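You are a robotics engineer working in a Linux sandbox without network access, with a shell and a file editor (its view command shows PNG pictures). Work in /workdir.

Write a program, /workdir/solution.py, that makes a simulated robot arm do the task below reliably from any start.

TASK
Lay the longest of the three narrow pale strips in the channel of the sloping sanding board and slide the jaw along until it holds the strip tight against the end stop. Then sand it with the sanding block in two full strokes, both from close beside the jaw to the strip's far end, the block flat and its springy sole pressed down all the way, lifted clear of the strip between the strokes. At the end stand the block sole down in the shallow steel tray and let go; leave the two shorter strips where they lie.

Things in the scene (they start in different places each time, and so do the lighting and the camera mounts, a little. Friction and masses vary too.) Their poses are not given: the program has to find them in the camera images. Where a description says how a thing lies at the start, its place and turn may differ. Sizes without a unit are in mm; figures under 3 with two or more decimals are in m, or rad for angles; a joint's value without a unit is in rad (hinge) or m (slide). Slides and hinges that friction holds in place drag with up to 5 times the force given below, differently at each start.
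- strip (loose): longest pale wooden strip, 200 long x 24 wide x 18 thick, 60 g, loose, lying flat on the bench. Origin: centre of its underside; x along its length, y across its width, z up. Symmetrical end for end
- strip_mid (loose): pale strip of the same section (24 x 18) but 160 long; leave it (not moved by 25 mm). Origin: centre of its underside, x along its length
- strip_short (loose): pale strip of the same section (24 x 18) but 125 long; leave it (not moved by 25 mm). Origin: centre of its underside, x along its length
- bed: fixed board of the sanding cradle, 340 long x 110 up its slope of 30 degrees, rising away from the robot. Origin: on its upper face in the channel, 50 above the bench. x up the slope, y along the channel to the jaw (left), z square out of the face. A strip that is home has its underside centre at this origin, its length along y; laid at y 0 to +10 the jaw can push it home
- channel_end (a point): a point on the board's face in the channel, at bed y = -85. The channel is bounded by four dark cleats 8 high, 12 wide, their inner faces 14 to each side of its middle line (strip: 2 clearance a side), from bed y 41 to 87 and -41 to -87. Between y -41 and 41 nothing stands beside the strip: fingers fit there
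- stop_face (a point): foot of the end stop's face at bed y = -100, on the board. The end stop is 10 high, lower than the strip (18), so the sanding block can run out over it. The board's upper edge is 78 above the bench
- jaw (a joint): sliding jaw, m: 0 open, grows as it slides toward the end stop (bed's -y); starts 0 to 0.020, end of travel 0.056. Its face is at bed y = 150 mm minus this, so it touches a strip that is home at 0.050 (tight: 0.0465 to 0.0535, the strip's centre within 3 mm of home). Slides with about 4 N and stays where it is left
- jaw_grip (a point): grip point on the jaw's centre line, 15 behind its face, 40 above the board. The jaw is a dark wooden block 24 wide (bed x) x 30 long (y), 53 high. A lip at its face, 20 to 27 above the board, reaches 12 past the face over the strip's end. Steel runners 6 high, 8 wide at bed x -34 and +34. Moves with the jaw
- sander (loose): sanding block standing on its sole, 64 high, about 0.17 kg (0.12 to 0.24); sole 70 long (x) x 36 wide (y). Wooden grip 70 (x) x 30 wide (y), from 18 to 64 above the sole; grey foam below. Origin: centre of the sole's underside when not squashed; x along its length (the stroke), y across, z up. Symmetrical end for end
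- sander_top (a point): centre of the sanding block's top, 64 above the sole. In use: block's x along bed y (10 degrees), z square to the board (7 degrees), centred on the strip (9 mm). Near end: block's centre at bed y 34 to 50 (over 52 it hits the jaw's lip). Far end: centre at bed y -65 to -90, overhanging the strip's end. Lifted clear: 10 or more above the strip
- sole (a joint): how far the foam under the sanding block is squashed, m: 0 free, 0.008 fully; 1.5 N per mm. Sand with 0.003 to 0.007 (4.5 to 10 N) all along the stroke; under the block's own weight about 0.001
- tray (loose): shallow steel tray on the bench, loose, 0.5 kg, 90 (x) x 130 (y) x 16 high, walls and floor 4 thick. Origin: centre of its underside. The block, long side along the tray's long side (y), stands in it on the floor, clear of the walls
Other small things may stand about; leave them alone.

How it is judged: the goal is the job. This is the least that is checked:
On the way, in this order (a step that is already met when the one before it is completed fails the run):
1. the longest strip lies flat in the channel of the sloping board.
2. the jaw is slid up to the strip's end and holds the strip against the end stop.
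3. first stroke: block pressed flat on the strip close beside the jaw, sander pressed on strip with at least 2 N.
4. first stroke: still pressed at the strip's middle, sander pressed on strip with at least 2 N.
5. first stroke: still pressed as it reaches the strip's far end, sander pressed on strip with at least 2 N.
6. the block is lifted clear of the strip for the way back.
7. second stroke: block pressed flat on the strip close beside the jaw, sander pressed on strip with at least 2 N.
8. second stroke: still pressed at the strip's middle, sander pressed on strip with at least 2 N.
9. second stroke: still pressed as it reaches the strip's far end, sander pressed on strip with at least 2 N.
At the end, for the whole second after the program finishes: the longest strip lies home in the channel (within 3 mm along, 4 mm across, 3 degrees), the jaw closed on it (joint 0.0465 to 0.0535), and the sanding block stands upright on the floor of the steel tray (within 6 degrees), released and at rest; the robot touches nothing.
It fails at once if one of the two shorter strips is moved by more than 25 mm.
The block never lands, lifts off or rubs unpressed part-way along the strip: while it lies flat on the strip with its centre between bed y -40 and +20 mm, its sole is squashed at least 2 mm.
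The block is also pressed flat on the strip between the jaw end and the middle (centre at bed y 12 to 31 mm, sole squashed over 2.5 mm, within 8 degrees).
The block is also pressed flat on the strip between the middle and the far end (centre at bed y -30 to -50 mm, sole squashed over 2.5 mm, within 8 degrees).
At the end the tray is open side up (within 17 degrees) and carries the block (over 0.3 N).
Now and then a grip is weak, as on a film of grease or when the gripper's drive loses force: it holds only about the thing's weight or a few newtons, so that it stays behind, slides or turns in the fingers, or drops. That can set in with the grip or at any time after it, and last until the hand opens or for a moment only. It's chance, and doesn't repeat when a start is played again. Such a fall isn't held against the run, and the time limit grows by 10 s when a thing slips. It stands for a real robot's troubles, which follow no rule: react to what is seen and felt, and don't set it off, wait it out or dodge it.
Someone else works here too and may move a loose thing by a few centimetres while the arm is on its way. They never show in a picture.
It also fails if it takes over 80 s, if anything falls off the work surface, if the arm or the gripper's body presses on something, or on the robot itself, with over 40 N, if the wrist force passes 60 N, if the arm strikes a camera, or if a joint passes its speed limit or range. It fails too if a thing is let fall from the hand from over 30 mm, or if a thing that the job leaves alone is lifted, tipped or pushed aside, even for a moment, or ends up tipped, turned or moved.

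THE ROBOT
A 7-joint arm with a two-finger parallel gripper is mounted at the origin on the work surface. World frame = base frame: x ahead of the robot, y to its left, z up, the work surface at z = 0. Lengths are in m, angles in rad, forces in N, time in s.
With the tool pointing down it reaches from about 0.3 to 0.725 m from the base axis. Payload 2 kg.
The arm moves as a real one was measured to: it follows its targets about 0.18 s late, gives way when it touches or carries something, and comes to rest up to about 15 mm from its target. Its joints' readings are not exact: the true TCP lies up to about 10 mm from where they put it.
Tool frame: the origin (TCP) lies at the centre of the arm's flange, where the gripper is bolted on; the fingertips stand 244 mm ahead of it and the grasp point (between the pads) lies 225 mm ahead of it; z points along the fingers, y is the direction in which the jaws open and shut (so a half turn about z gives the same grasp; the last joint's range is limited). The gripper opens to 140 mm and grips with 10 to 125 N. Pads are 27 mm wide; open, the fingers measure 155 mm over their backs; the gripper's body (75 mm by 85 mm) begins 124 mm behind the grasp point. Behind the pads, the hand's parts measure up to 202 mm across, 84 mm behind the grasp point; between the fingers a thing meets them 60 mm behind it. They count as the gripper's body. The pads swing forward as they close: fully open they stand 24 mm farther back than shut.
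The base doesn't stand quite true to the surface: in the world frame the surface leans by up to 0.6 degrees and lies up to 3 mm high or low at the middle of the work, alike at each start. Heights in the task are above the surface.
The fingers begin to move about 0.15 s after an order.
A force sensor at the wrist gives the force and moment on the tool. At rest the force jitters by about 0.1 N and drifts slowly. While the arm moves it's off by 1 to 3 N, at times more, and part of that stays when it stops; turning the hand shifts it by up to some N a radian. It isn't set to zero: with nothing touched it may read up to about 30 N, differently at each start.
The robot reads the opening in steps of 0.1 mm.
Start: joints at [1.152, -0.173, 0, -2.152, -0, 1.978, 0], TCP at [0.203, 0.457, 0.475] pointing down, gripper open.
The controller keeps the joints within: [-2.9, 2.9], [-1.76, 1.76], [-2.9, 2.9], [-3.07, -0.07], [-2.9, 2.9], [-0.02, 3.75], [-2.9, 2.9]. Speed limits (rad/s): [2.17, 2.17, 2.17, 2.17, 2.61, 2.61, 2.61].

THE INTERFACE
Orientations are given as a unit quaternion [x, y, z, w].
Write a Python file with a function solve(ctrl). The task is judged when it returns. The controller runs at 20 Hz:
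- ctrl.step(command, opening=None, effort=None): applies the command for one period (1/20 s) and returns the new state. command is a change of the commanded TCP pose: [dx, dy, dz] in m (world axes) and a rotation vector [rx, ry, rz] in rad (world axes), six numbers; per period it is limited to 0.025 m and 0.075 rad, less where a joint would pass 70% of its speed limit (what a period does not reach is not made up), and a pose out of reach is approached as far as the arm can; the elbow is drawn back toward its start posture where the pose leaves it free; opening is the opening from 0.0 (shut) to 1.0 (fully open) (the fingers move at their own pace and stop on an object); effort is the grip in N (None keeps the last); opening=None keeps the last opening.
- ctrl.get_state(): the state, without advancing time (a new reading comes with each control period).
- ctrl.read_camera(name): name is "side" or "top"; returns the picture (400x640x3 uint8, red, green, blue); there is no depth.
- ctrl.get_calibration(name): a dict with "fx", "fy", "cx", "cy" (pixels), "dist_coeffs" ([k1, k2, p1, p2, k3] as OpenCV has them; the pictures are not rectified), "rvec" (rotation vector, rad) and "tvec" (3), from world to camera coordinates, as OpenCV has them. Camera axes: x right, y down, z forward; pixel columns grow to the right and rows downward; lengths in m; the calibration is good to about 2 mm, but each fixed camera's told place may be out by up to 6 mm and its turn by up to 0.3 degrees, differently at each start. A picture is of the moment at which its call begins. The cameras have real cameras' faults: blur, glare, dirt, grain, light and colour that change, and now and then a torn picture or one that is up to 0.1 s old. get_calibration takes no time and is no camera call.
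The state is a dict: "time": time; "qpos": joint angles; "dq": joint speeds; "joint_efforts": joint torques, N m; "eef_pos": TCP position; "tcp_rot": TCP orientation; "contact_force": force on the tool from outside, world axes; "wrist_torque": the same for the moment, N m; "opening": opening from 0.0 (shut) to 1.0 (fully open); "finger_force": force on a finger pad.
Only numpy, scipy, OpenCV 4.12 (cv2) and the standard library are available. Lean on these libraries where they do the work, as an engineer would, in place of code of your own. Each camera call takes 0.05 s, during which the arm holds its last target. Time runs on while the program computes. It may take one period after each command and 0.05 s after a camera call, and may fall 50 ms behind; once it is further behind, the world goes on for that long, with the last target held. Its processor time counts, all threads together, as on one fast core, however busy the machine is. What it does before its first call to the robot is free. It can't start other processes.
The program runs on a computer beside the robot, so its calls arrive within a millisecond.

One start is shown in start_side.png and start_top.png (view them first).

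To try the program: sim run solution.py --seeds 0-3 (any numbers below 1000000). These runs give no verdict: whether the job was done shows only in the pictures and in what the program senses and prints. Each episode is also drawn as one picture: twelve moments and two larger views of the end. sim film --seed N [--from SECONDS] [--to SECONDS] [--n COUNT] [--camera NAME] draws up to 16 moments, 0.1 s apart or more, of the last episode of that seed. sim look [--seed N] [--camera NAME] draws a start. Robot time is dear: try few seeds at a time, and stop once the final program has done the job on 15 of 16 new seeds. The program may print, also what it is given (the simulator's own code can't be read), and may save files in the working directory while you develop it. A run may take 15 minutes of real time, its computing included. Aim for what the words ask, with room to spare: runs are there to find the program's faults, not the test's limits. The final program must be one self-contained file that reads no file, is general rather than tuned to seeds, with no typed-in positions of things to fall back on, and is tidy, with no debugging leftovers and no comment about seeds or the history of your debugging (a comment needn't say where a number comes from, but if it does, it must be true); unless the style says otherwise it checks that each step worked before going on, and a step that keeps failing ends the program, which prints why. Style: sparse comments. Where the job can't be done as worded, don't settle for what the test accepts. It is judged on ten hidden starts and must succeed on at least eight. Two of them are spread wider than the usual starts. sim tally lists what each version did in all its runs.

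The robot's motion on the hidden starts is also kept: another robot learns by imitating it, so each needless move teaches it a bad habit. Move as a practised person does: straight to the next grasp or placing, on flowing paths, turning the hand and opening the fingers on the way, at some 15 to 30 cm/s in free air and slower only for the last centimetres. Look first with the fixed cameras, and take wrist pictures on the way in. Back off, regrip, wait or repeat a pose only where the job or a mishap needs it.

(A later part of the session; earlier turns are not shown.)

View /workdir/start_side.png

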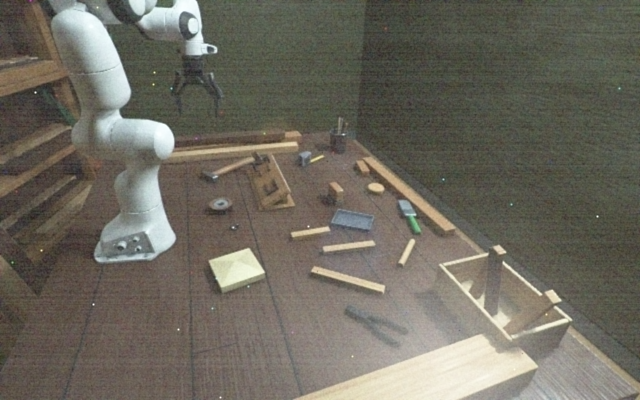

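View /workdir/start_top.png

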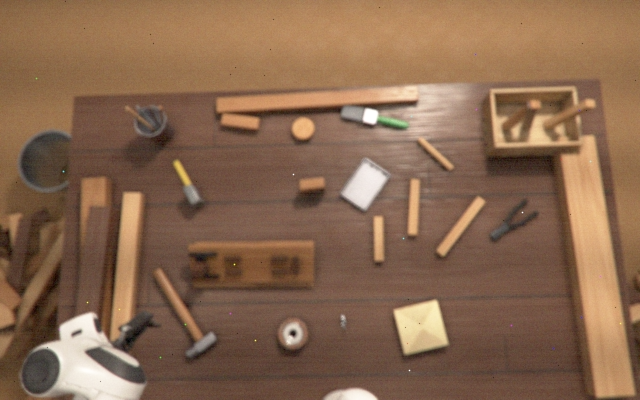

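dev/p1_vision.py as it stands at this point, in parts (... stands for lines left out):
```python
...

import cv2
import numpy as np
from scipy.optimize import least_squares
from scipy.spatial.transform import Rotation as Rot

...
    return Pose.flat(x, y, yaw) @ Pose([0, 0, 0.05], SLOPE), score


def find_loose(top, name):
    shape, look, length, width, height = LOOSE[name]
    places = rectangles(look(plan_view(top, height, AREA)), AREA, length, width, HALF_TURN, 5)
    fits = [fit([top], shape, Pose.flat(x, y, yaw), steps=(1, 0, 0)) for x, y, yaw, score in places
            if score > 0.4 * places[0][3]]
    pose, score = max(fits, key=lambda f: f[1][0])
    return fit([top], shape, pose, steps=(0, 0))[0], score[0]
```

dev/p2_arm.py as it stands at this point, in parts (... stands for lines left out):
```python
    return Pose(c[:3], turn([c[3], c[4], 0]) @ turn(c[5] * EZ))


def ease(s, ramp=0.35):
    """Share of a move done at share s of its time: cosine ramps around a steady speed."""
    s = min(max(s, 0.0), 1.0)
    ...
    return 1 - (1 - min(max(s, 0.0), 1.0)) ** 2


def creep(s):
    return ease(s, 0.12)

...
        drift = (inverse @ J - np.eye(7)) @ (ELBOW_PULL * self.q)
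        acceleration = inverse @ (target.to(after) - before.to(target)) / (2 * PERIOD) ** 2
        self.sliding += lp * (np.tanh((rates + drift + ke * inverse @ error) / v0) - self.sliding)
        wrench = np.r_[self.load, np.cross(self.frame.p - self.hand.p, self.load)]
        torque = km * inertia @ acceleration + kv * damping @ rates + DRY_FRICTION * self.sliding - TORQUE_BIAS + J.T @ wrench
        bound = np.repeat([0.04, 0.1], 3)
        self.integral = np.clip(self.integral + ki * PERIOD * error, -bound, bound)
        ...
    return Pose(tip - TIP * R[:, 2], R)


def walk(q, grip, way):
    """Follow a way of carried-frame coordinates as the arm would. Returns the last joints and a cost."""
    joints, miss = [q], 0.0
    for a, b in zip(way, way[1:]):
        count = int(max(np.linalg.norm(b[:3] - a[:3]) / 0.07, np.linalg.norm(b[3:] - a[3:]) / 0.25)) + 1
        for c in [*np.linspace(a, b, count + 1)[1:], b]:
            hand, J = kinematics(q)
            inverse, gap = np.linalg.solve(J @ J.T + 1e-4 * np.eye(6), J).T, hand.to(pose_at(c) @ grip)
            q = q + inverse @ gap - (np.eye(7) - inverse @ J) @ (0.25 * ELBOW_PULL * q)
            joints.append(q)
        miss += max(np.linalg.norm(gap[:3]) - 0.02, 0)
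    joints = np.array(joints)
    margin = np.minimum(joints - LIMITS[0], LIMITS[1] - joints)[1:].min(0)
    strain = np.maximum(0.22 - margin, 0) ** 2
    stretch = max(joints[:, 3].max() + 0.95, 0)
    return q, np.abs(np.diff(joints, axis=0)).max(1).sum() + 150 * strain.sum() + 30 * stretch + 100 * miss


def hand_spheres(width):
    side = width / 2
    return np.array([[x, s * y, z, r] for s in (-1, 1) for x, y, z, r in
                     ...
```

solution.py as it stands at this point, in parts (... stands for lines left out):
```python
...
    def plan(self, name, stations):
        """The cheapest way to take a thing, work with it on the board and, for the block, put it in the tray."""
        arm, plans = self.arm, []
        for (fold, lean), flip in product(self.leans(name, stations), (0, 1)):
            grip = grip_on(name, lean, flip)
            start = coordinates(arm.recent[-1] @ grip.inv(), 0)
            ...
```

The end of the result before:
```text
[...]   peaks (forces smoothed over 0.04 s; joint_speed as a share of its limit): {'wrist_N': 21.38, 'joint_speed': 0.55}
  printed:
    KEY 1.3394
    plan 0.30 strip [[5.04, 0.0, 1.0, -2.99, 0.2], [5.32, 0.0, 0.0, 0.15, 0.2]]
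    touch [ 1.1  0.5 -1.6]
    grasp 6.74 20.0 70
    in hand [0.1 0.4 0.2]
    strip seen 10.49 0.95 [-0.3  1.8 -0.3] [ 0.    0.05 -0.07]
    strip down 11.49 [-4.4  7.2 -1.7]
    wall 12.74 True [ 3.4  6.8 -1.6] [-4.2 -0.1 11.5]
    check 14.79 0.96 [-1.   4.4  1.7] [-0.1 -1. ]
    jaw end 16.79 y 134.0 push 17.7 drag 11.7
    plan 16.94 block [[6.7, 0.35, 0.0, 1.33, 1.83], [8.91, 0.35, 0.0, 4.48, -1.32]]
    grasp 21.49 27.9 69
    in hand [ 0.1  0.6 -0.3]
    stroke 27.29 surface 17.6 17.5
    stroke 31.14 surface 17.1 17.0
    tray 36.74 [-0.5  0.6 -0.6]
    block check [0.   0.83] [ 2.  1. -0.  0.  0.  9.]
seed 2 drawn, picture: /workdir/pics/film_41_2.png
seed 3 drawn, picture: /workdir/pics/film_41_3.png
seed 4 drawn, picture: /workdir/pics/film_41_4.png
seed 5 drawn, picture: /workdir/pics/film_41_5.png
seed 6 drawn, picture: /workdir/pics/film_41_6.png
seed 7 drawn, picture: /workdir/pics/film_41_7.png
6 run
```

```bash
cd /workdir; python3 dev/show.py 3 22 26; cp pics/a.png pics/c.png; python3 dev/show.py 2 15 24; cp pics/a.png pics/b.png;python3 dev/show.py 7
```

View /workdir/pics/a.png

View /workdir/pics/b.png

View /workdir/pics/film_41_2.png

View /workdir/pics/film_41_3.png

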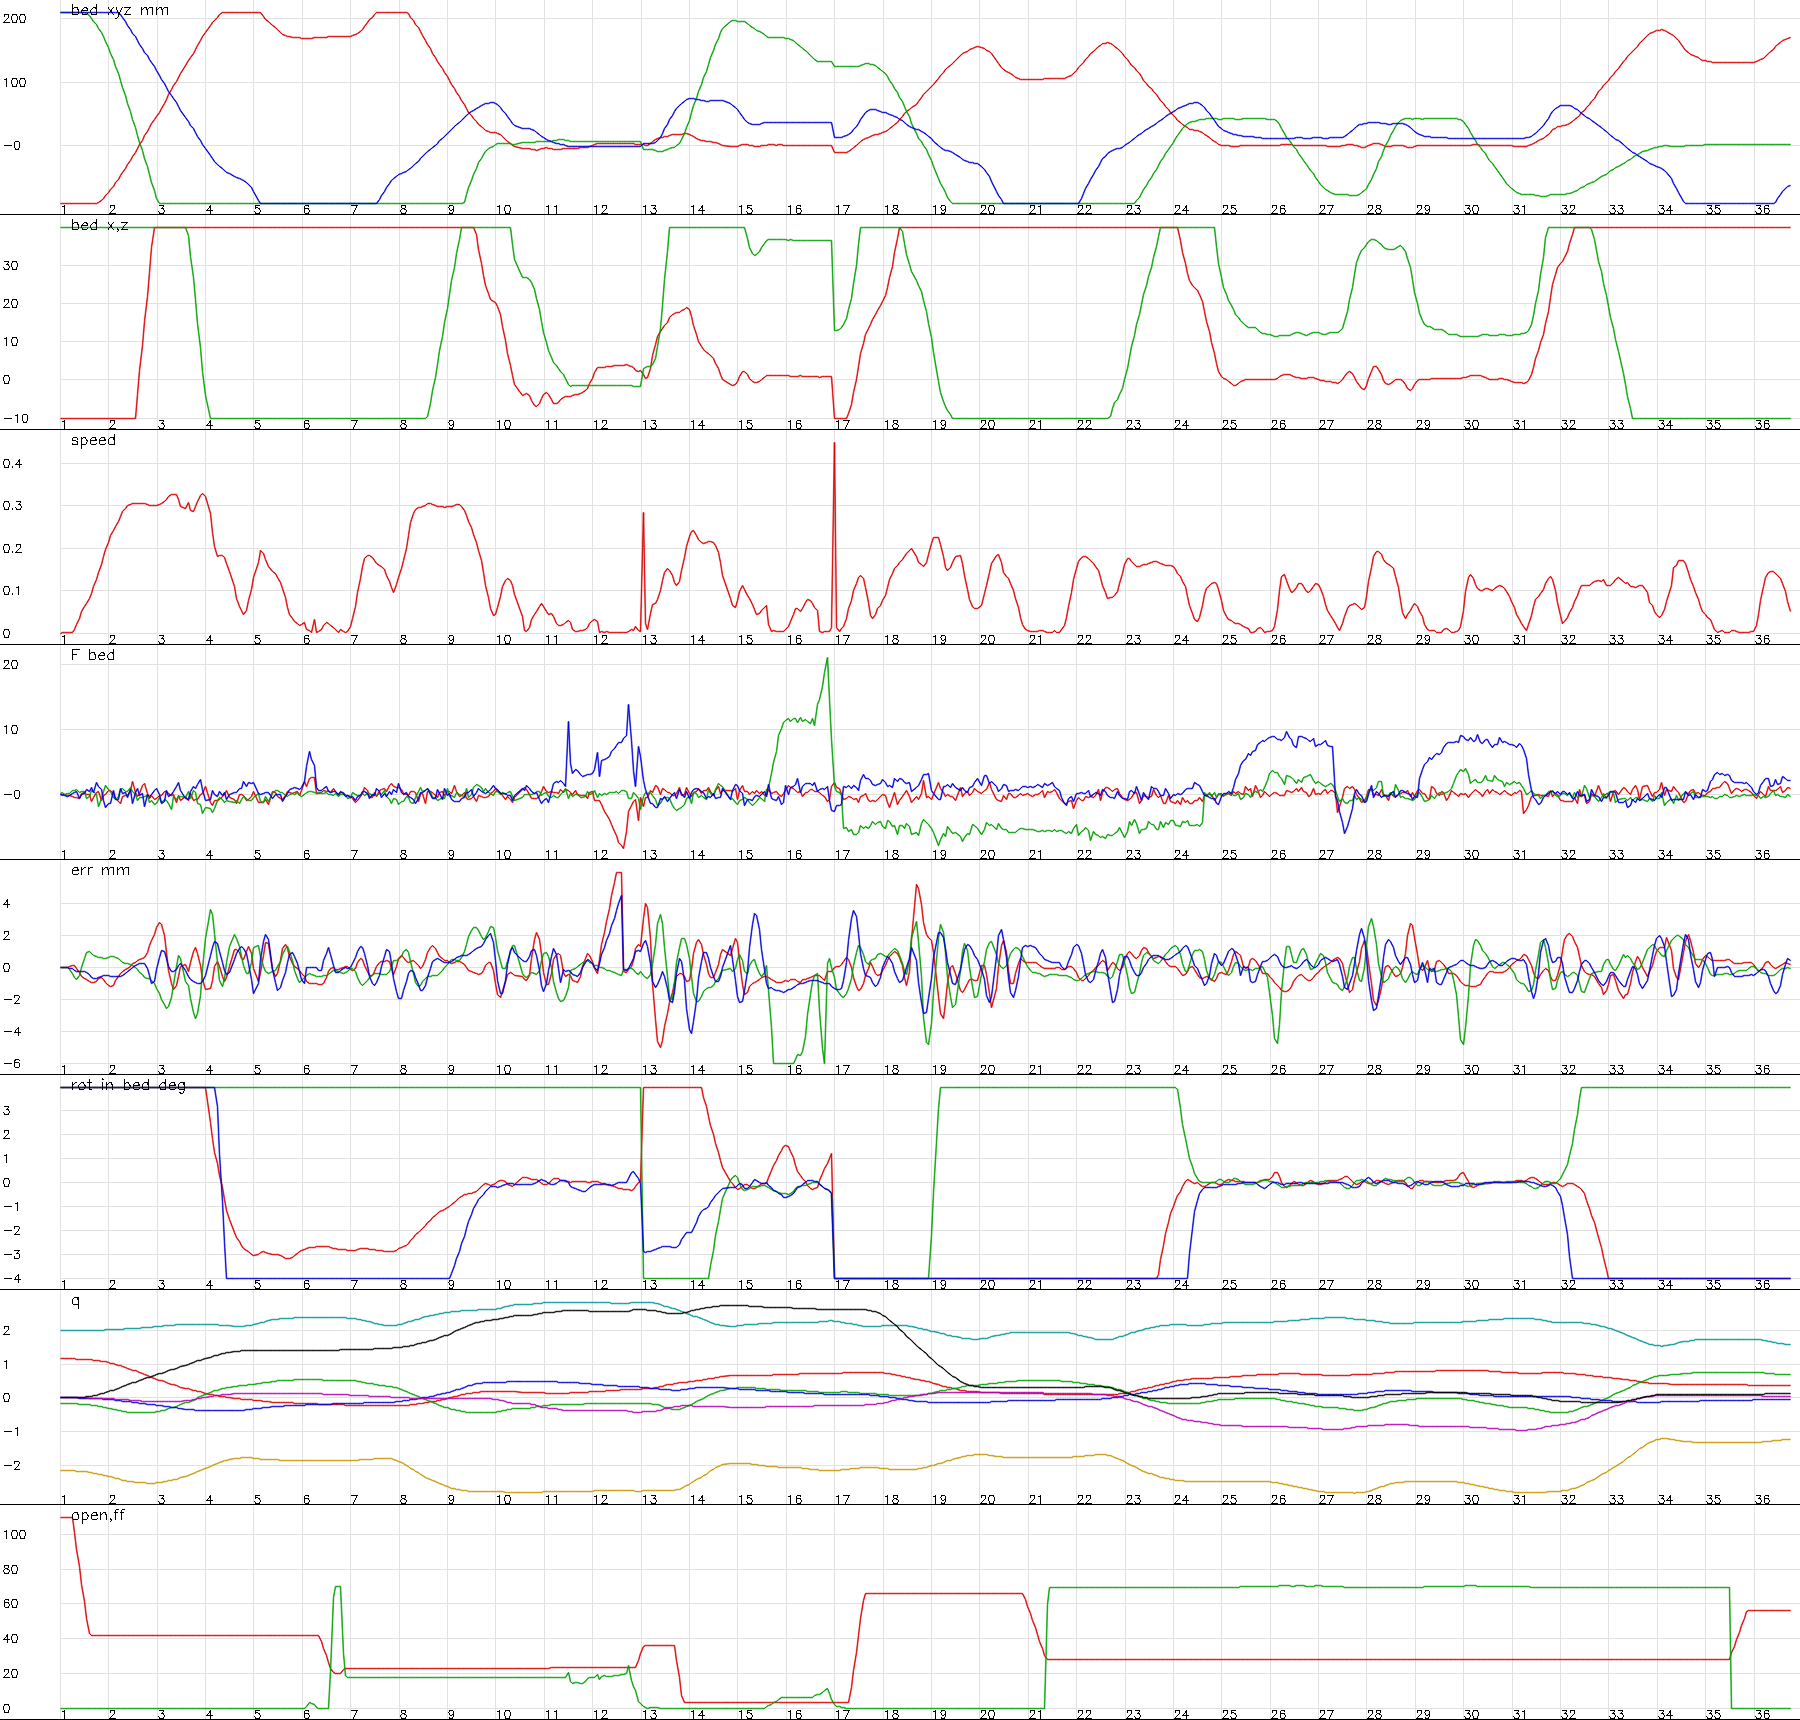

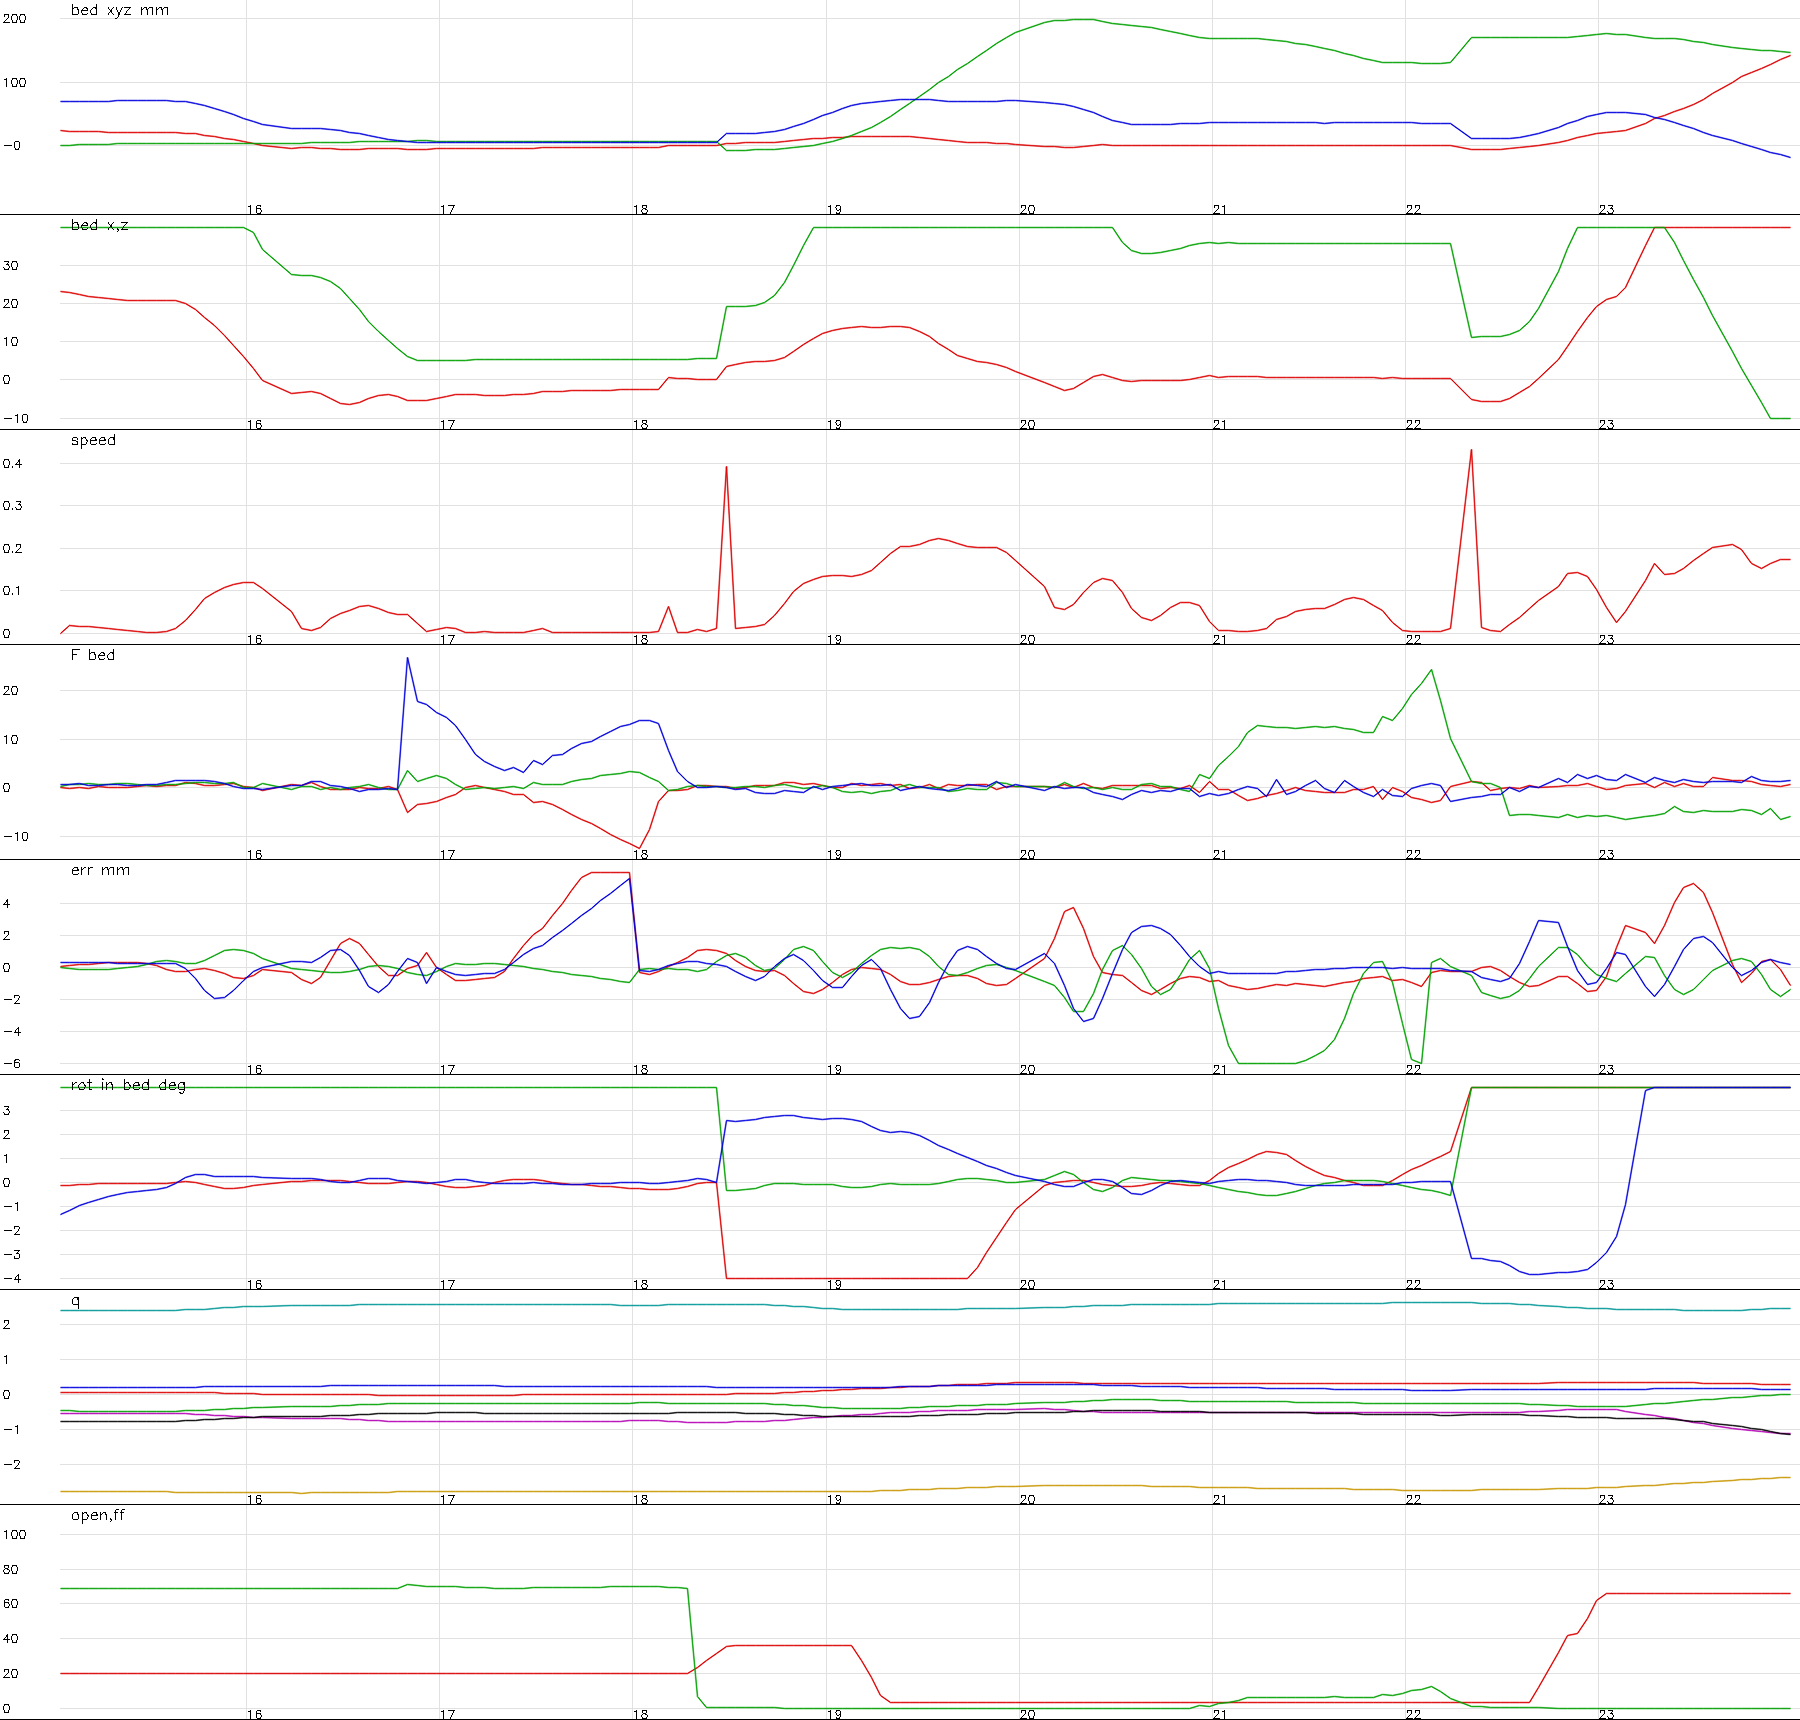

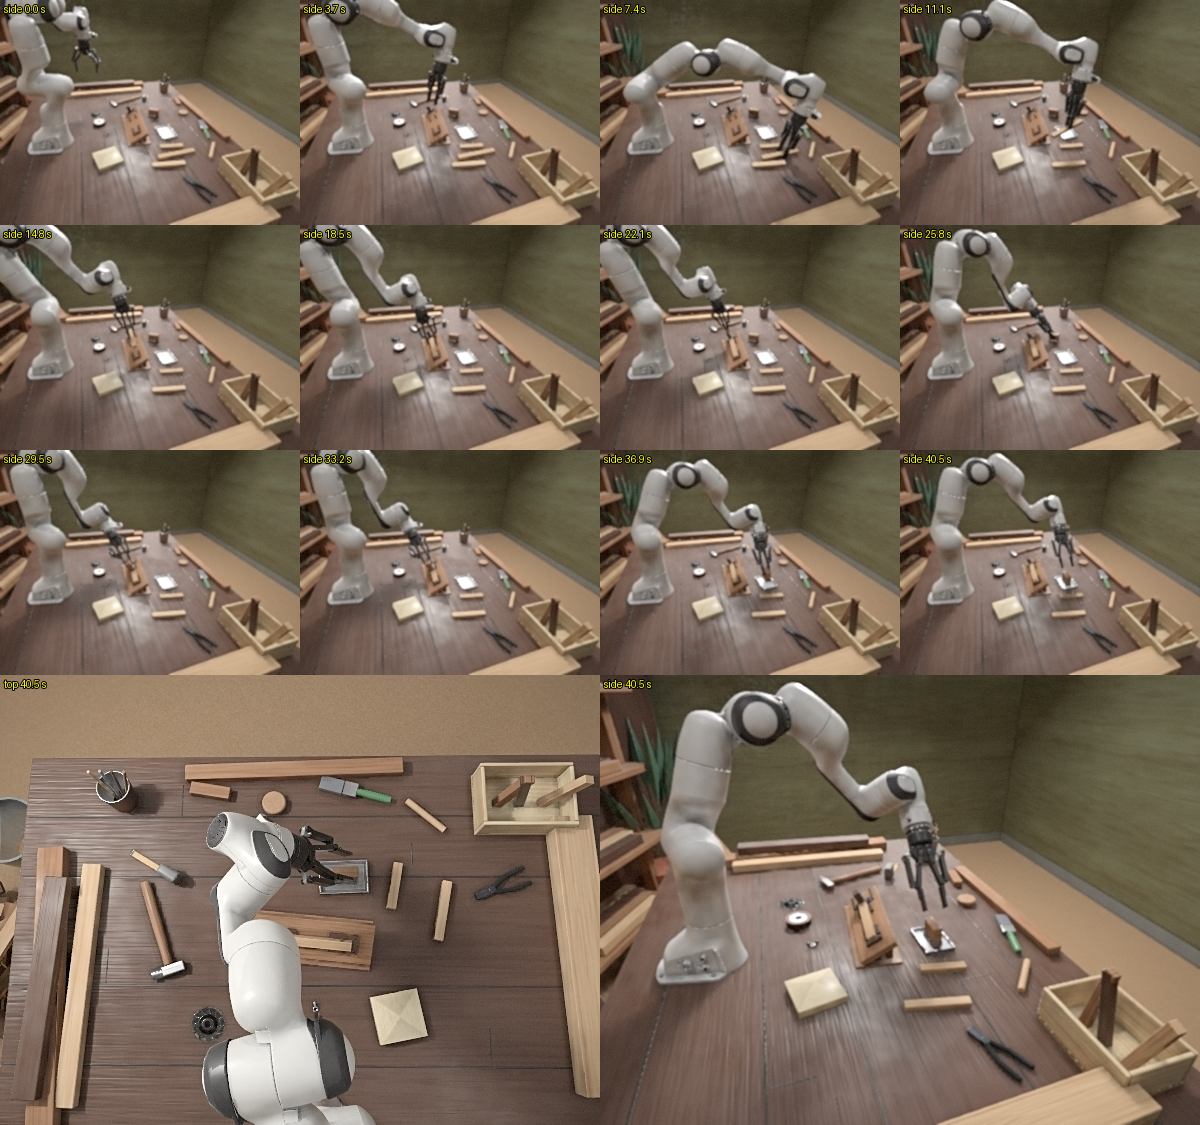

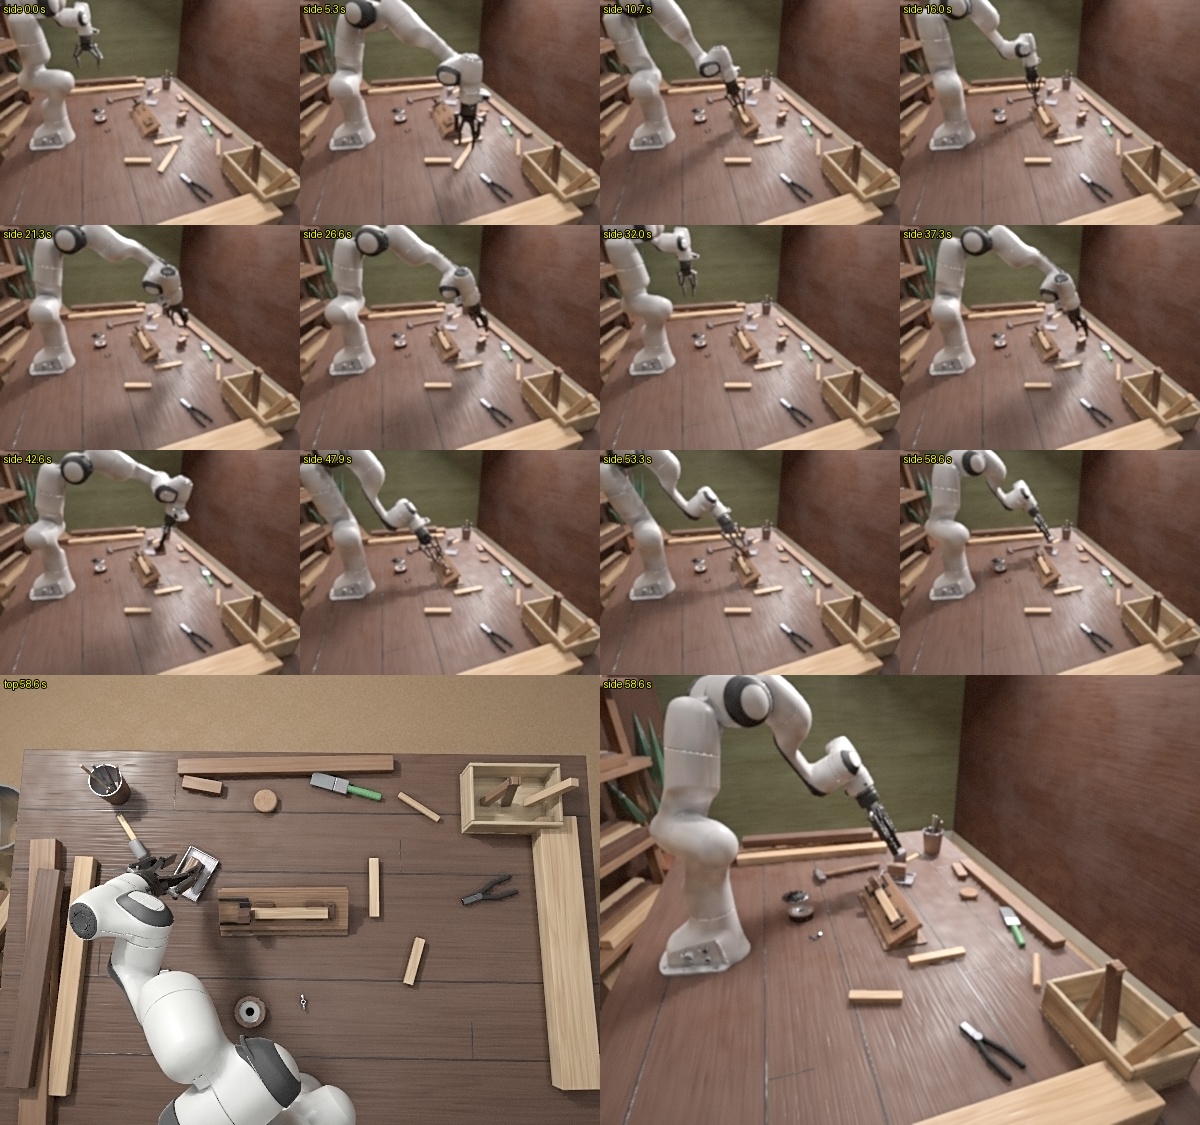

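```bash
cd /workdir; python3 - <<'E'
def rep(a,b):
    global s
    assert a in s,a
    s=s.replace(a,b)
def between(a,b,new):
    global s
    i=s.index(a);j=s.index(b,i);s=s[:i]+new+s[j:]
s=open('dev/p1_vision.py').read()
rep("from scipy.optimize","from scipy.interpolate import PchipInterpolator\nfrom scipy.optimize")
rep("def find_loose(top, name):\n    shape, look, length, width, height = LOOSE[name]","def find_loose(top, name, level=0.0):\n    shape, look, length, width, height = LOOSE[name]")
rep("Pose.flat(x, y, yaw), steps","Pose.flat(x, y, yaw, level), steps")
rep("if score > 0.4 * places[0][3]]","if score >= 0.4 * places[0][3]]")
rep("def hide(",'''def find_on_board(top, side, bed):
    """The long strip, lying somewhere on the board."""
    area = bed.p[:2, None] + [[-0.09, 0.09], [-0.2, 0.2]]
    plan = plan_view(top, 0.068, area)
    x, y, yaw, _ = rectangles(pale(plan) + steely(plan) / 2, area, 0.2, 0.022, HALF_TURN, 1)[0]
    x, y, _ = bed.inv()([x, y, 0.068])
    guess = bed @ Pose([x, y, 0.004], turn((yaw - bed.yaw) * EZ))
    pose, scores = fit([top, side], STRIPS[200], guess, [0.02, 0.02, 0.006, 0.05, 0.05, 0.1],
                       (2, 2, 2, 1, 1, 0, 0), bed.R, backdrop=True)
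    return pose, scores.mean()


def hide(''')
open('dev/p1_vision.py','w').write(s)

s=open('dev/p2_arm.py').read()
between("def trace(","def ease(",'''def trace(q, grip, a, b, speed=0.3):
    """Predict a move between two sets of coordinates.

    Returns the joints passed, the least time for each equal part of the way, and the shortfall at its end.
    """
    distance, angle = np.linalg.norm(b[:3] - a[:3]), np.linalg.norm(b[3:] - a[3:])
    count = int(max(distance / 0.07, angle / 0.25)) + 1
    joints, flanges = [], []
    for i, c in enumerate([*np.linspace(a, b, count + 1), b]):
        hand, J = kinematics(q)
        target = pose_at(c) @ grip
        inverse, gap = np.linalg.solve(J @ J.T + 1e-4 * np.eye(6), J).T, hand.to(target)
        q = q + inverse @ gap - (np.eye(7) - inverse @ J) @ (0.25 * ELBOW_PULL * q * (0 < i <= count))
        joints.append(q)
        flanges.append(target(-GRASP.p))
    times = np.maximum(np.linalg.norm(np.diff(flanges, axis=0), axis=1) / 0.36,
                       (np.abs(np.diff(joints, axis=0)) / (0.52 * SPEED_LIMITS)).max(1))[:-1]
    return np.array(joints), np.maximum(times, max(distance / speed, angle / 1.15, 1e-3) / count), np.linalg.norm(gap[:3])


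''')
rep("def ease(s, ramp=0.35):","def ease(s, ramp):")
between("def creep(s)","class Arm","")
between("    def go(","    def shift",'''    def go(self, target, blend=0.5, speed=0.3):
        """Queue a move; the share blend of it overlaps the move before, which rounds the corner."""
        goal = self.goal
        change = (coordinates(target, goal[5]) if isinstance(target, Pose) else target) - goal
        joints, times, _ = trace(self.q_goal if self.left > 0 else self.q, self.grip, goal, goal + change, speed)
        times = np.maximum(times, np.convolve(np.pad(times, 1, "edge"), [0.3, 0.4, 0.3], "valid"))
        steady = times.sum()
        span = max(steady + min(0.7, max(steady, 0.25) / 2.5 + 0.3), 3.2 * np.sqrt(np.linalg.norm(change[:3])))
        share = PchipInterpolator(np.r_[0, times.cumsum()] / steady, np.linspace(0, 1, len(times) + 1))
        ramp = min(1 - steady / span, 0.5)
        self.q_goal = joints[-1]
        self.queue(change, span, lambda s: share(ease(s, ramp)) if 0 < s < 1 else float(s > 0),
                   blend * min(span, self.moves[-1][1] if self.moves else 0, 1.5))

    def queue(self, change, span, profile, overlap):
        self.moves.append((self.clock + max(self.left - overlap, 0), span, change, profile))

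''')
between("        start = self.clock + max(self.left - 0.3","    def relax",'''        span = reach / speed + 0.2
        self.queue(np.r_[reach * direction, 0, 0, 0], span, lambda s: ease(s, min(0.2 / span, 0.5)), 0.28)

''')
rep("        self.load, self.integral = np.zeros(3), self.free_integral.copy()","        self.fading, self.load, self.integral = self.load, np.zeros(3), self.free_integral.copy()")
rep("        self.free_integral = np.zeros(6)\n","        self.free_integral, self.fading = np.zeros(6), np.zeros(3)\n")
rep("        wrench = np.r_[self.load, np.cross(self.frame.p - self.hand.p, self.load)]\n","        self.fading = 0.6 * self.fading\n        load = self.load + self.fading\n        wrench = np.r_[load, np.cross(self.frame.p - self.hand.p, load)]\n")
between("def walk(","def hand_spheres",'''def walk(q, grip, way):
    """Follow a way of carried-frame coordinates. Returns the last joints and a cost: seconds plus strain."""
    joints, cost = q[None], 0.0
    for a, b in zip(way, way[1:]):
        leg, times, gap = trace(joints[-1], grip, a, b)
        joints, cost = np.r_[joints, leg[1:]], cost + times.sum() + 100 * max(gap - 0.02, 0)
    margin = np.minimum(joints - LIMITS[0], LIMITS[1] - joints)[1:].min(0)
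    strain = np.maximum([0.3, 0.3, 0.3, 0.15, 0.3, 0.3, 0.3] - margin, 0)
    stretch = max(joints[:, 3].max() + 1.15, 0)
    return joints[-1], cost + 120 * strain @ strain + 20 * stretch ** 2


''')
open('dev/p2_arm.py','w').write(s)

s=open('dev/p3_job.py').read()
between("    def see_strip(","    # ---- choosing",'''    def see(self, name, spread, axes):
        """Refine a thing's pose with one picture from each camera. The score is 0 if neither can see it."""
        pictures = self.pictures(1)
        for picture in pictures:
            self.mask(picture, name)
        DUMP(self, pictures, self.poses[name])  # DEV
        pose, scores = fit(pictures, LOOSE[name][0], self.poses[name], spread, (2, 2, 1, 1, 0), axes, backdrop=True)
        return pose, scores.max()

    def find_nearby(self, name):
        """Whether the thing still stands on the bench about where it was taken from."""
        self.poses[name], view = self.stood[name], None
        view = self.clearest_view(name)
        if view is None:
            return False
        picture, = self.pictures(3, [view])
        self.mask(picture, name)
        score, pose = self.looks[name, view].match(picture, self.poses[name], 0.04, np.radians(np.arange(-20, 21, 4)))
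        print(f"nearby {view} {score:.2f}", np.round(self.poses[name].to(pose) * 1e3))  # DEV
        if score > 0.75:
            self.poses[name] = pose
        return score > 0.75

    def find_anew(self, name):
        """Withdraw from the cameras' view and look for a thing everywhere."""
        arm, level = self.arm, self.stood[name].p[2]
        arm.carry(grip_on(name, 0.0))
        arm.shift(max(TRAVEL_HEIGHT + 0.02 - arm.goal[2], 0.0) * EZ)
        arm.go(min(turns(self.lookout @ arm.grip.inv(), arm.goal[5]),
                   key=lambda c: walk(arm.q_goal, arm.grip, [arm.goal, c])[1]))
        arm.run()
        top, side = self.pictures(3)
        pose, score = find_loose(top, name, level)
        print(f"found {name} {score:.2f}", pose.p.round(3))  # DEV
        if name == "strip" and score < 0.9:
            pose, score = find_on_board(top, side, self.poses["bed"])
            print(f"on board {score:.2f}", self.poses["bed"].inv()(pose.p).round(4))  # DEV
            score += 0.1
        if score < 0.82:
            raise Failure(f"the {name} is not to be seen the right way up")
        self.poses[name] = pose
        self.memorise(name, (top, side))

''')
rep("        self.poses[name], view = self.stood[name], None\n","        self.poses[name] = self.stood[name]\n")
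rep("self.offset, self.force_limit = np.zeros(3), None","self.offset, self.force_limit, self.stood, self.strip_grip = np.zeros(3), None, {}, None")
between("    def leans(","    def room(",'''    def leans(self, name, stations):
        """Leans of the hand along the channel that keep the arm from folding up on itself, with their costs."""
        way, options = [coordinates(pose, np.pi / 2) for pose in stations], []
        for side, count in ((1, 2), (-1, 1)):
            q, costs = np.array([0.2, -0.1, 0, -2.3, 0, 2.2, -1.3]), []
            for lean in side * np.radians(np.arange(50, -1 if side > 0 else 0, -10)):
                grip, elbows = grip_on(name, lean), []
                start = coordinates(kinematics(q)[0] @ grip.inv(), np.pi / 2)
                for a, b in zip([start, *way], way):
                    q = trace(q, grip, a, b)[0][-1]
                    elbows.append(q[3])
                away_from_jaw = name == "strip" and lean < 0
                costs.append((150 * max(-2.87 - min(elbows), 0) ** 2 + 2 * lean ** 2 + 2 * away_from_jaw, lean))
            options += sorted(costs)[:count]
        return sorted(options)

''')
rep("for (lean, fold), flip in product(self.leans(name, stations).items(), (0, 1)):","for (fold, lean), flip in product(self.leans(name, stations), (0, 1)):")
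rep("if abs(arm.q[6] - (pick[5] - start[5])) > 5.0:","swing = abs(pick[5] - start[5])\n                if abs(arm.q[6] - (pick[5] - start[5])) > 5.0 or fold + swing + 2 > min(plans, default=[25])[0]:")
rep("cost + fold > min(plans","cost + fold + 1 > min(plans")
s=s.replace("default=[20]","default=[25]").replace(">= 20:",">= 25:")
rep('''            over = min(over, max(arm.aim(arm.clock)[2] - c[2], 0.08))
''','''            over = np.clip(arm.aim(arm.clock)[2] - c[2], 0.08, over)
''')
between("        if arm.goal[2] < over:","        def spot()",'''        if np.linalg.norm((arm.goal[:3] - self.place(name).p)[:2]) < 0.05:
            over = max(arm.goal[2], 0.08)
        elif arm.goal[2] < over:
            arm.shift(max(over - arm.goal[2], 0.03) * EZ + 0.008 * self.poses["bed"].R[:, 1])
            arm.wait(0.2)

''')
rep("        arm.tare()\n        self.force_limit = 22\n","        self.force_limit, self.stood[name] = 22, self.poses[name]\n")
rep("c = self.approach(name, spot, over, 0.006, 0.3)","c = self.approach(name, spot, over, 0.004, 0.3)")
rep("arm.shift(sunk * EZ, least=0.25)","arm.shift(sunk * EZ)")
rep("        self.grasp(name)\n        self.taken_from","        self.stood[name] = self.poses[name]\n        self.grasp(name)\n        self.taken_from")
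between("    def bring(","    def persist(",'''    def near_source(self):
        return np.linalg.norm(self.arm.frame.p[:2] - self.taken_from[:2]) < 0.025

    def bring(self, target, yaw):
        """Carry the held thing up, across and down, until it has nearly reached a pose over the board."""
        arm, end = self.arm, coordinates(target, yaw)
        arm.shift((TRAVEL_HEIGHT - arm.goal[2]) * EZ)
        arm.go(raised(end, TRAVEL_HEIGHT - end[2]))
        arm.go(end, blend=0.45)
        self.force_limit = 22
        while arm.left > 0.35:
            if self.weak() and (self.held == "block" or self.near_source()):
                raise Mishap(f"the grip on the {self.held} is weak")
            arm.tick()
        self.force_limit = None

    def put_down(self, reach, highest=np.inf):
        """Lower the held thing until it stands, let go and rise. Returns the pose in which it stood."""
        arm, name = self.arm, self.held
        if not arm.feel(-EZ, reach, 2.0) or arm.frame.p[2] > highest:
            raise Mishap(f"the {name} did not come to stand where it should")
        stood = arm.frame
        self.let_go(THICKNESS[name] + 0.026)
        arm.shift(0.085 * EZ)
        arm.run()
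        return stood

''')
between("    def recover(","    # ---- the strip and the jaw",'''    def recover(self, name):
        arm = self.arm
        if self.held:
            if not self.near_source():
                arm.shift(max(TRAVEL_HEIGHT - arm.goal[2], 0) * EZ)
                arm.go(raised(self.taken_from, TRAVEL_HEIGHT))
            arm.go(raised(self.taken_from, np.clip(arm.goal[2] - self.taken_from[2], 0.0, 0.02)))
            self.put_down(0.05)
        else:
            arm.fingers(THICKNESS[name] + 0.026)
            arm.shift(max(0.085 - arm.goal[2], 0.03) * EZ)
            arm.run()
        if np.linalg.norm(arm.frame.p[:2] - self.stood[name].p[:2]) > 0.06 or not self.find_nearby(name):
            self.find_anew(name)

''')
between("    def lay_strip(","    def reach_behind_jaw",'''    def lay_strip(self):
        if self.poses["strip"].p[2] < 0.02:
            hover = self.on_bed(LAID_AT, 0.019, -0.005, DIP)
            yaw = self.pick("strip", [self.on_bed(LAID_AT, 0.035, 0, DIP), self.on_bed(LAID_AT, 0.003, 0, DIP)])
            self.strip_grip = self.arm.grip
            self.bring(hover, yaw)
            self.seat_strip()
        elif not self.in_channel(self.poses["strip"]):
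            self.retake_strip()
            self.seat_strip()
        self.reach_behind_jaw()
        self.arm.run(until=0.55)
        seen, score = self.see("strip", [0.008, 0.008, 0.006, 0.02, 0.04, 0.04], self.poses["strip"].R)
        print(f"check {self.arm.time:.2f} {score:.2f}")  # DEV
        if score < 0.6 or not self.in_channel(seen):
            raise Mishap("the strip is not seen flat in the channel")

    def in_channel(self, strip):
        place = self.poses["bed"].inv() @ strip
        x, y, z = place.p
        print("  at", np.round(place.p * 1e3, 1), np.round(place.R[[0, 2], 0] * 57, 1))  # DEV
        return abs(x + 0.001) < 0.004 and -0.005 < y < 0.025 and z < 0.0045 and np.abs(place.R[[0, 2], 0]).max() < 0.035

    def seat_strip(self):
        """Dip the strip's upper edge into the channel, slide it up to the cleats and let it settle flat."""
        arm, bed = self.arm, self.poses["bed"]
        up_slope, _, normal = bed.R.T
        for retry in ((LAID_AT + 0.008, 0.02, -0.01), (LAID_AT - 0.008, 0.02, -0.01), None):
            if not arm.feel(-normal, 0.03, 2.0):
                raise Mishap("the strip did not meet the board")
            print(f"strip down {arm.time:.2f}", np.round(self.where() * 1e3, 1))  # DEV
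            arm.creep(up_slope, 0.022, 0.02)
            while arm.left > 0 and -arm.force @ up_slope < min(2.0 + 0.7 * max(arm.force @ normal, 2), 8):
                arm.load = arm.load + 0.15 * (arm.force @ normal - 3) * normal
                arm.tick(loose=normal)
            met = arm.left > 0
            arm.stay()
            arm.load = -3.5 * normal
            for _ in range(4):
                arm.tick(loose=normal)
            wall, y, height = self.where()
            print(f"wall {arm.time:.2f}", met, np.round(self.where() * 1e3, 1), np.round(bed.R.T @ arm.force, 1))  # DEV
            if height < 0.0085:
                break
            if retry is None:
                raise Mishap("the strip does not go into the channel")
            arm.relax()
            arm.go(self.on_bed(*retry, DIP))
        if met and not self.weak():
            self.offset = self.offset + up_slope * np.clip(0.0005 - wall, -0.008, 0.008)
        self.let_go(0.036)
        self.poses["strip"] = bed @ Pose([-0.001, y, 0], ALONG_CHANNEL)

    def retake_strip(self):
        """Take the strip from where it lies amiss on the board and hold it over the channel."""
        arm, seen = self.arm, self.poses["bed"].inv() @ self.poses["strip"]
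        x, y, _ = seen.p
        askew = np.arctan(-seen.R[0, 0] / seen.R[1, 0])
        if max(abs(x), abs(y - LAID_AT)) > 0.04 or abs(askew) > 0.5:
            raise Failure("the strip lies on the board where the fingers cannot take it")
        beside = np.clip(y, -0.015, 0.015) - y
        arm.carry(Pose([beside, 0, 0], np.eye(3)) @ self.strip_grip)
        spot = self.on_bed(y, 0.006, x).moved(np.r_[0, 0, 0, askew * self.poses["bed"].R[:, 2]])
        spot = spot @ Pose([0, 0, 0], turn(DIP * EX))
        c = min(turns(spot, arm.goal[5], 2 * np.pi), key=lambda c: walk(arm.q, arm.grip, [arm.goal, c])[1])
        arm.fingers(0.046)
        arm.go(raised(c, 0.08))
        arm.go(raised(c, 0.012))
        arm.feel(-EZ, 0.012, 2.0)
        arm.relax()
        self.grasp("strip")
        arm.shift(0.025 * EZ)
        arm.go(self.on_bed(LAID_AT, 0.022, -0.005, DIP), blend=0.3)

''')
rep("        arm.shift((over - self.where()[2]) * -self.arm.hand.R[:, 2] / abs(self.arm.hand.R[:, 2] @ normal))","        arm.shift(max(over - self.where()[2], 0) * arm.hand.R[:, 2] / (arm.hand.R[:, 2] @ normal))")
rep("        arm.moves[-1] = (*arm.moves[-1][:3], lambda s: ease(s, 0.03))\n","")
rep("arm.creep(-along, 0.4, 0.05)","arm.creep(-along, 0.25, 0.05)")
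rep("speed=0.07)","speed=0.09)")
rep('''            while arm.left > 0.35 and not self.weak():
                arm.tick()
''','')
rep("surface + 0.007","surface + 0.009")
between("        stood = self.put_down(0.035)","\n\ndef solve",'''        stood = self.put_down(0.035, c[2] + 0.008)
        print(f"tray {arm.time:.2f}", np.round((stood.p - c[:3]) * 1e3, 1))  # DEV
        self.poses["block"] = stood.moved(np.r_[self.offset, 0, 0, 0])
        seen, score = self.see("block", ON_BENCH, np.eye(3))
        print(f"block check {score:.2f}", np.round(self.poses["block"].to(seen) * 1e3))  # DEV
        if 0 < score < 0.55 or np.linalg.norm(seen.p - self.poses["block"].p) > 0.012:
            raise Mishap("the block is not seen standing in the tray")
''')
open('dev/p3_job.py','w').write(s)
E
sh dev/build.sh
cat > dev/t7.py <<'E'
import sys;sys.path.insert(0,'dev')
from t5 import *
from multiprocessing import Pool
def one(k):
    rng=np.random.default_rng(k);U=rng.uniform
    j=Job.__new__(Job);j.offset=np.zeros(3);c=Still('data/s000.pkl');j.arm=a=Arm(c,lambda:0)
    bed=Pose.flat(U(.39,.55),U(-.04,.27),U(-.18,.18))@Pose([0,0,.05],SLOPE)
    def beyond(m,lo):
        while 1:
            p=Pose.flat(U(.52,.74),U(-.1,.33),U(0,3.14));l=(Pose.flat(*bed.p[:2],bed.yaw).inv())(p.p)
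            if np.hypot(*p.p[:2])<.735 and l[0]>m and lo(p):return p
    blk=beyond(.125,lambda p:1);tray=beyond(.15,lambda p:np.linalg.norm(p.p-blk.p)>.12) if bed.p[0]<.54 else Pose.flat(.7,-.1,1)
    while 1:
        st=Pose.flat(U(.36,.66),U(-.38,-.05),U(0,3.14))
        if np.hypot(*st.p[:2])<.72 and st.p[1]<bed.p[1]-.27:break
    far=Pose.flat(2,2,0);j.poses=dict(bed=bed,block=blk,tray=tray,strip=st,strip_mid=far,strip_short=far);r=[]
    for name,sts in(('strip',[j.on_bed(LAID_AT,.035,0,DIP),j.on_bed(LAID_AT,.003,0,DIP)]),('block',[j.on_bed(*s) for s in((NEAR_END,.036),(FAR_END,.018),(FAR_END,.036))])):
        with contextlib.redirect_stdout(io.StringIO()) as o:
            t=time.process_time()
            try:lean,flip,t1,t2=j.plan(name,sts)
            except Failure:return k,None,o.getvalue(),bed.p,blk.p,blk.yaw,tray.p,tray.yaw
            t=time.process_time()-t
        cost=eval(o.getvalue().split(name)[1])[0][0];g=grip_on(name,lean,flip);s0=a.as_carried(g);pk=coordinates(j.place(name),s0[5]+t1);pk[5]=s0[5]+t1;w=[coordinates(p,pk[5]+t2) for p in sts]
        way=[s0,raised(pk,.12),pk,raised(pk,.12),np.r_[w[0][:2],.12,w[0][3:]],*w]
        if name=='strip':way.append(coordinates(j.on_bed(.14,.04,0,DIP),w[0][5]))
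        else:
            q=walk(a.q,g,way)[0];y=j.tray_turn(q,g,w[-1])[1];tc=min(turns(j.tray_spot(),y),key=lambda c:abs(c[5]-y));way+=[np.r_[w[-1][:2],.12,w[-1][3:]],raised(tc,.11),tc]
        Q=[a.q]
        for x,y in zip(way,way[1:]):Q+=list(trace(Q[-1],g,x,y)[0])
        Q=np.array(Q);r+=[cost,np.degrees(lean),t*1e3,Q[:,3].min(),Q[:,3].max(),abs(Q[:,6]).max(),abs(Q[:,4]).max(),Q[:,5].max()]
        a.q=Q[-1];a.grip=g;a.base=way[-1];j.poses['strip']=far
    return k,r
if __name__=='__main__':
    np.set_printoptions(precision=2)
    with Pool(4) as p:R=p.map(one,range(240))
    for r in R:
        if r[1] is None:print(r)
    A=np.array([r[1] for r in R if r[1]]);print('cost lean ms q4min q4max q7 q5 q6');print(np.percentile(A,[0,3,25,50,75,90,97,100],axis=0))
E
OPENBLAS_NUM_THREADS=1 timeout 600 python3 dev/t7.py
```

```text
(29, None, 'plan 0.00 block [[39.9, 0.7, 0.0, -4.73, 4.65], [68.75, 0.87, 0.0, -4.76, 4.65]]\n', array([0.4 , 0.12, 0.05]), array([ 0.58, -0.04,  0.  ]), np.float64(0.06509544229135901), array([0.57, 0.24, 0.  ]), np.float64(1.9392494989451572))
(111, None, 'plan 0.00 block [[91.71, -0.87, 0.0, 1.83, -5.05], [112.86, 0.7, 1.0, 1.86, -1.91]]\n', array([0.41, 0.01, 0.05]), array([0.66, 0.23, 0.  ]), np.float64(0.3429742208858859), array([0.73, 0.03, 0.  ]), np.float64(1.9121480318703028))
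(177, None, 'plan 0.00 block [[35.64, -0.52, 0.0, -1.0, 1.08], [39.78, -0.52, 1.0, -4.3, 1.08]]\n', array([0.47, 0.06, 0.05]), array([0.64, 0.25, 0.  ]), np.float64(0.5280537800503157), array([ 0.66, -0.09,  0.  ]), np.float64(1.387031239079835))
(187, None, 'plan 0.00 block [[29.01, -0.87, 1.0, 0.41, -0.24], [30.41, 0.7, 0.0, 0.38, 2.9]]\n', array([0.43, 0.07, 0.05]), array([0.59, 0.27, 0.  ]), np.float64(1.8115381365711176), array([ 0.67, -0.03,  0.  ]), np.float64(1.5530565200928312))
(209, None, 'plan 0.00 block [[40.91, 0.7, 0.0, -1.18, 4.43], [42.13, 0.52, 1.0, 1.77, -1.85]]\n', array([0.44, 0.14, 0.05]), array([0.69, 0.21, 0.  ]), np.float64(0.34625442155568137), array([ 0.64, -0.01,  0.  ]), np.float64(2.1882858636499347))
cost lean ms q4min q4max q7 q5 q6
[[  3.93 -30.    53.14  -3.01  -2.15   0.54   0.18   2.41   5.14 -50.    96.24  -3.02  -2.25   0.53   0.09   2.27]
 [  4.26   0.    65.75  -2.92  -2.15   0.72   0.21   2.59   5.45 -50.   113.26  -2.97  -1.94   0.8    0.22   2.52]
 [  4.87   0.    78.81  -2.84  -2.15   1.27   0.3    2.79   6.31   0.   176.26  -2.92  -1.56   1.54   0.89   2.77]
 [  5.15   0.    88.89  -2.77  -2.05   1.68   0.38   2.85   7.14  10.   209.98  -2.88  -1.38   2.19   1.05   2.92]
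 [  5.44   0.    98.03  -2.69  -1.81   2.33   0.45   2.89   8.46  20.   242.63  -2.82  -1.25   2.53   1.24   3.15]
 [  5.75  10.   105.33  -2.62  -1.61   2.57   0.54   2.91  11.16  40.   281.91  -2.77  -1.02   2.64   1.68   3.23]
 [  6.19  20.   121.79  -2.55  -1.42   2.73   0.84   2.93  19.72  40.   310.53  -2.72  -0.79   2.74   2.3    3.28]
 [ 15.25  30.   217.6   -2.49  -1.06   2.85   1.19   3.14  24.76  50.   356.12  -2.59  -0.31   2.83   2.86   3.61]]
```

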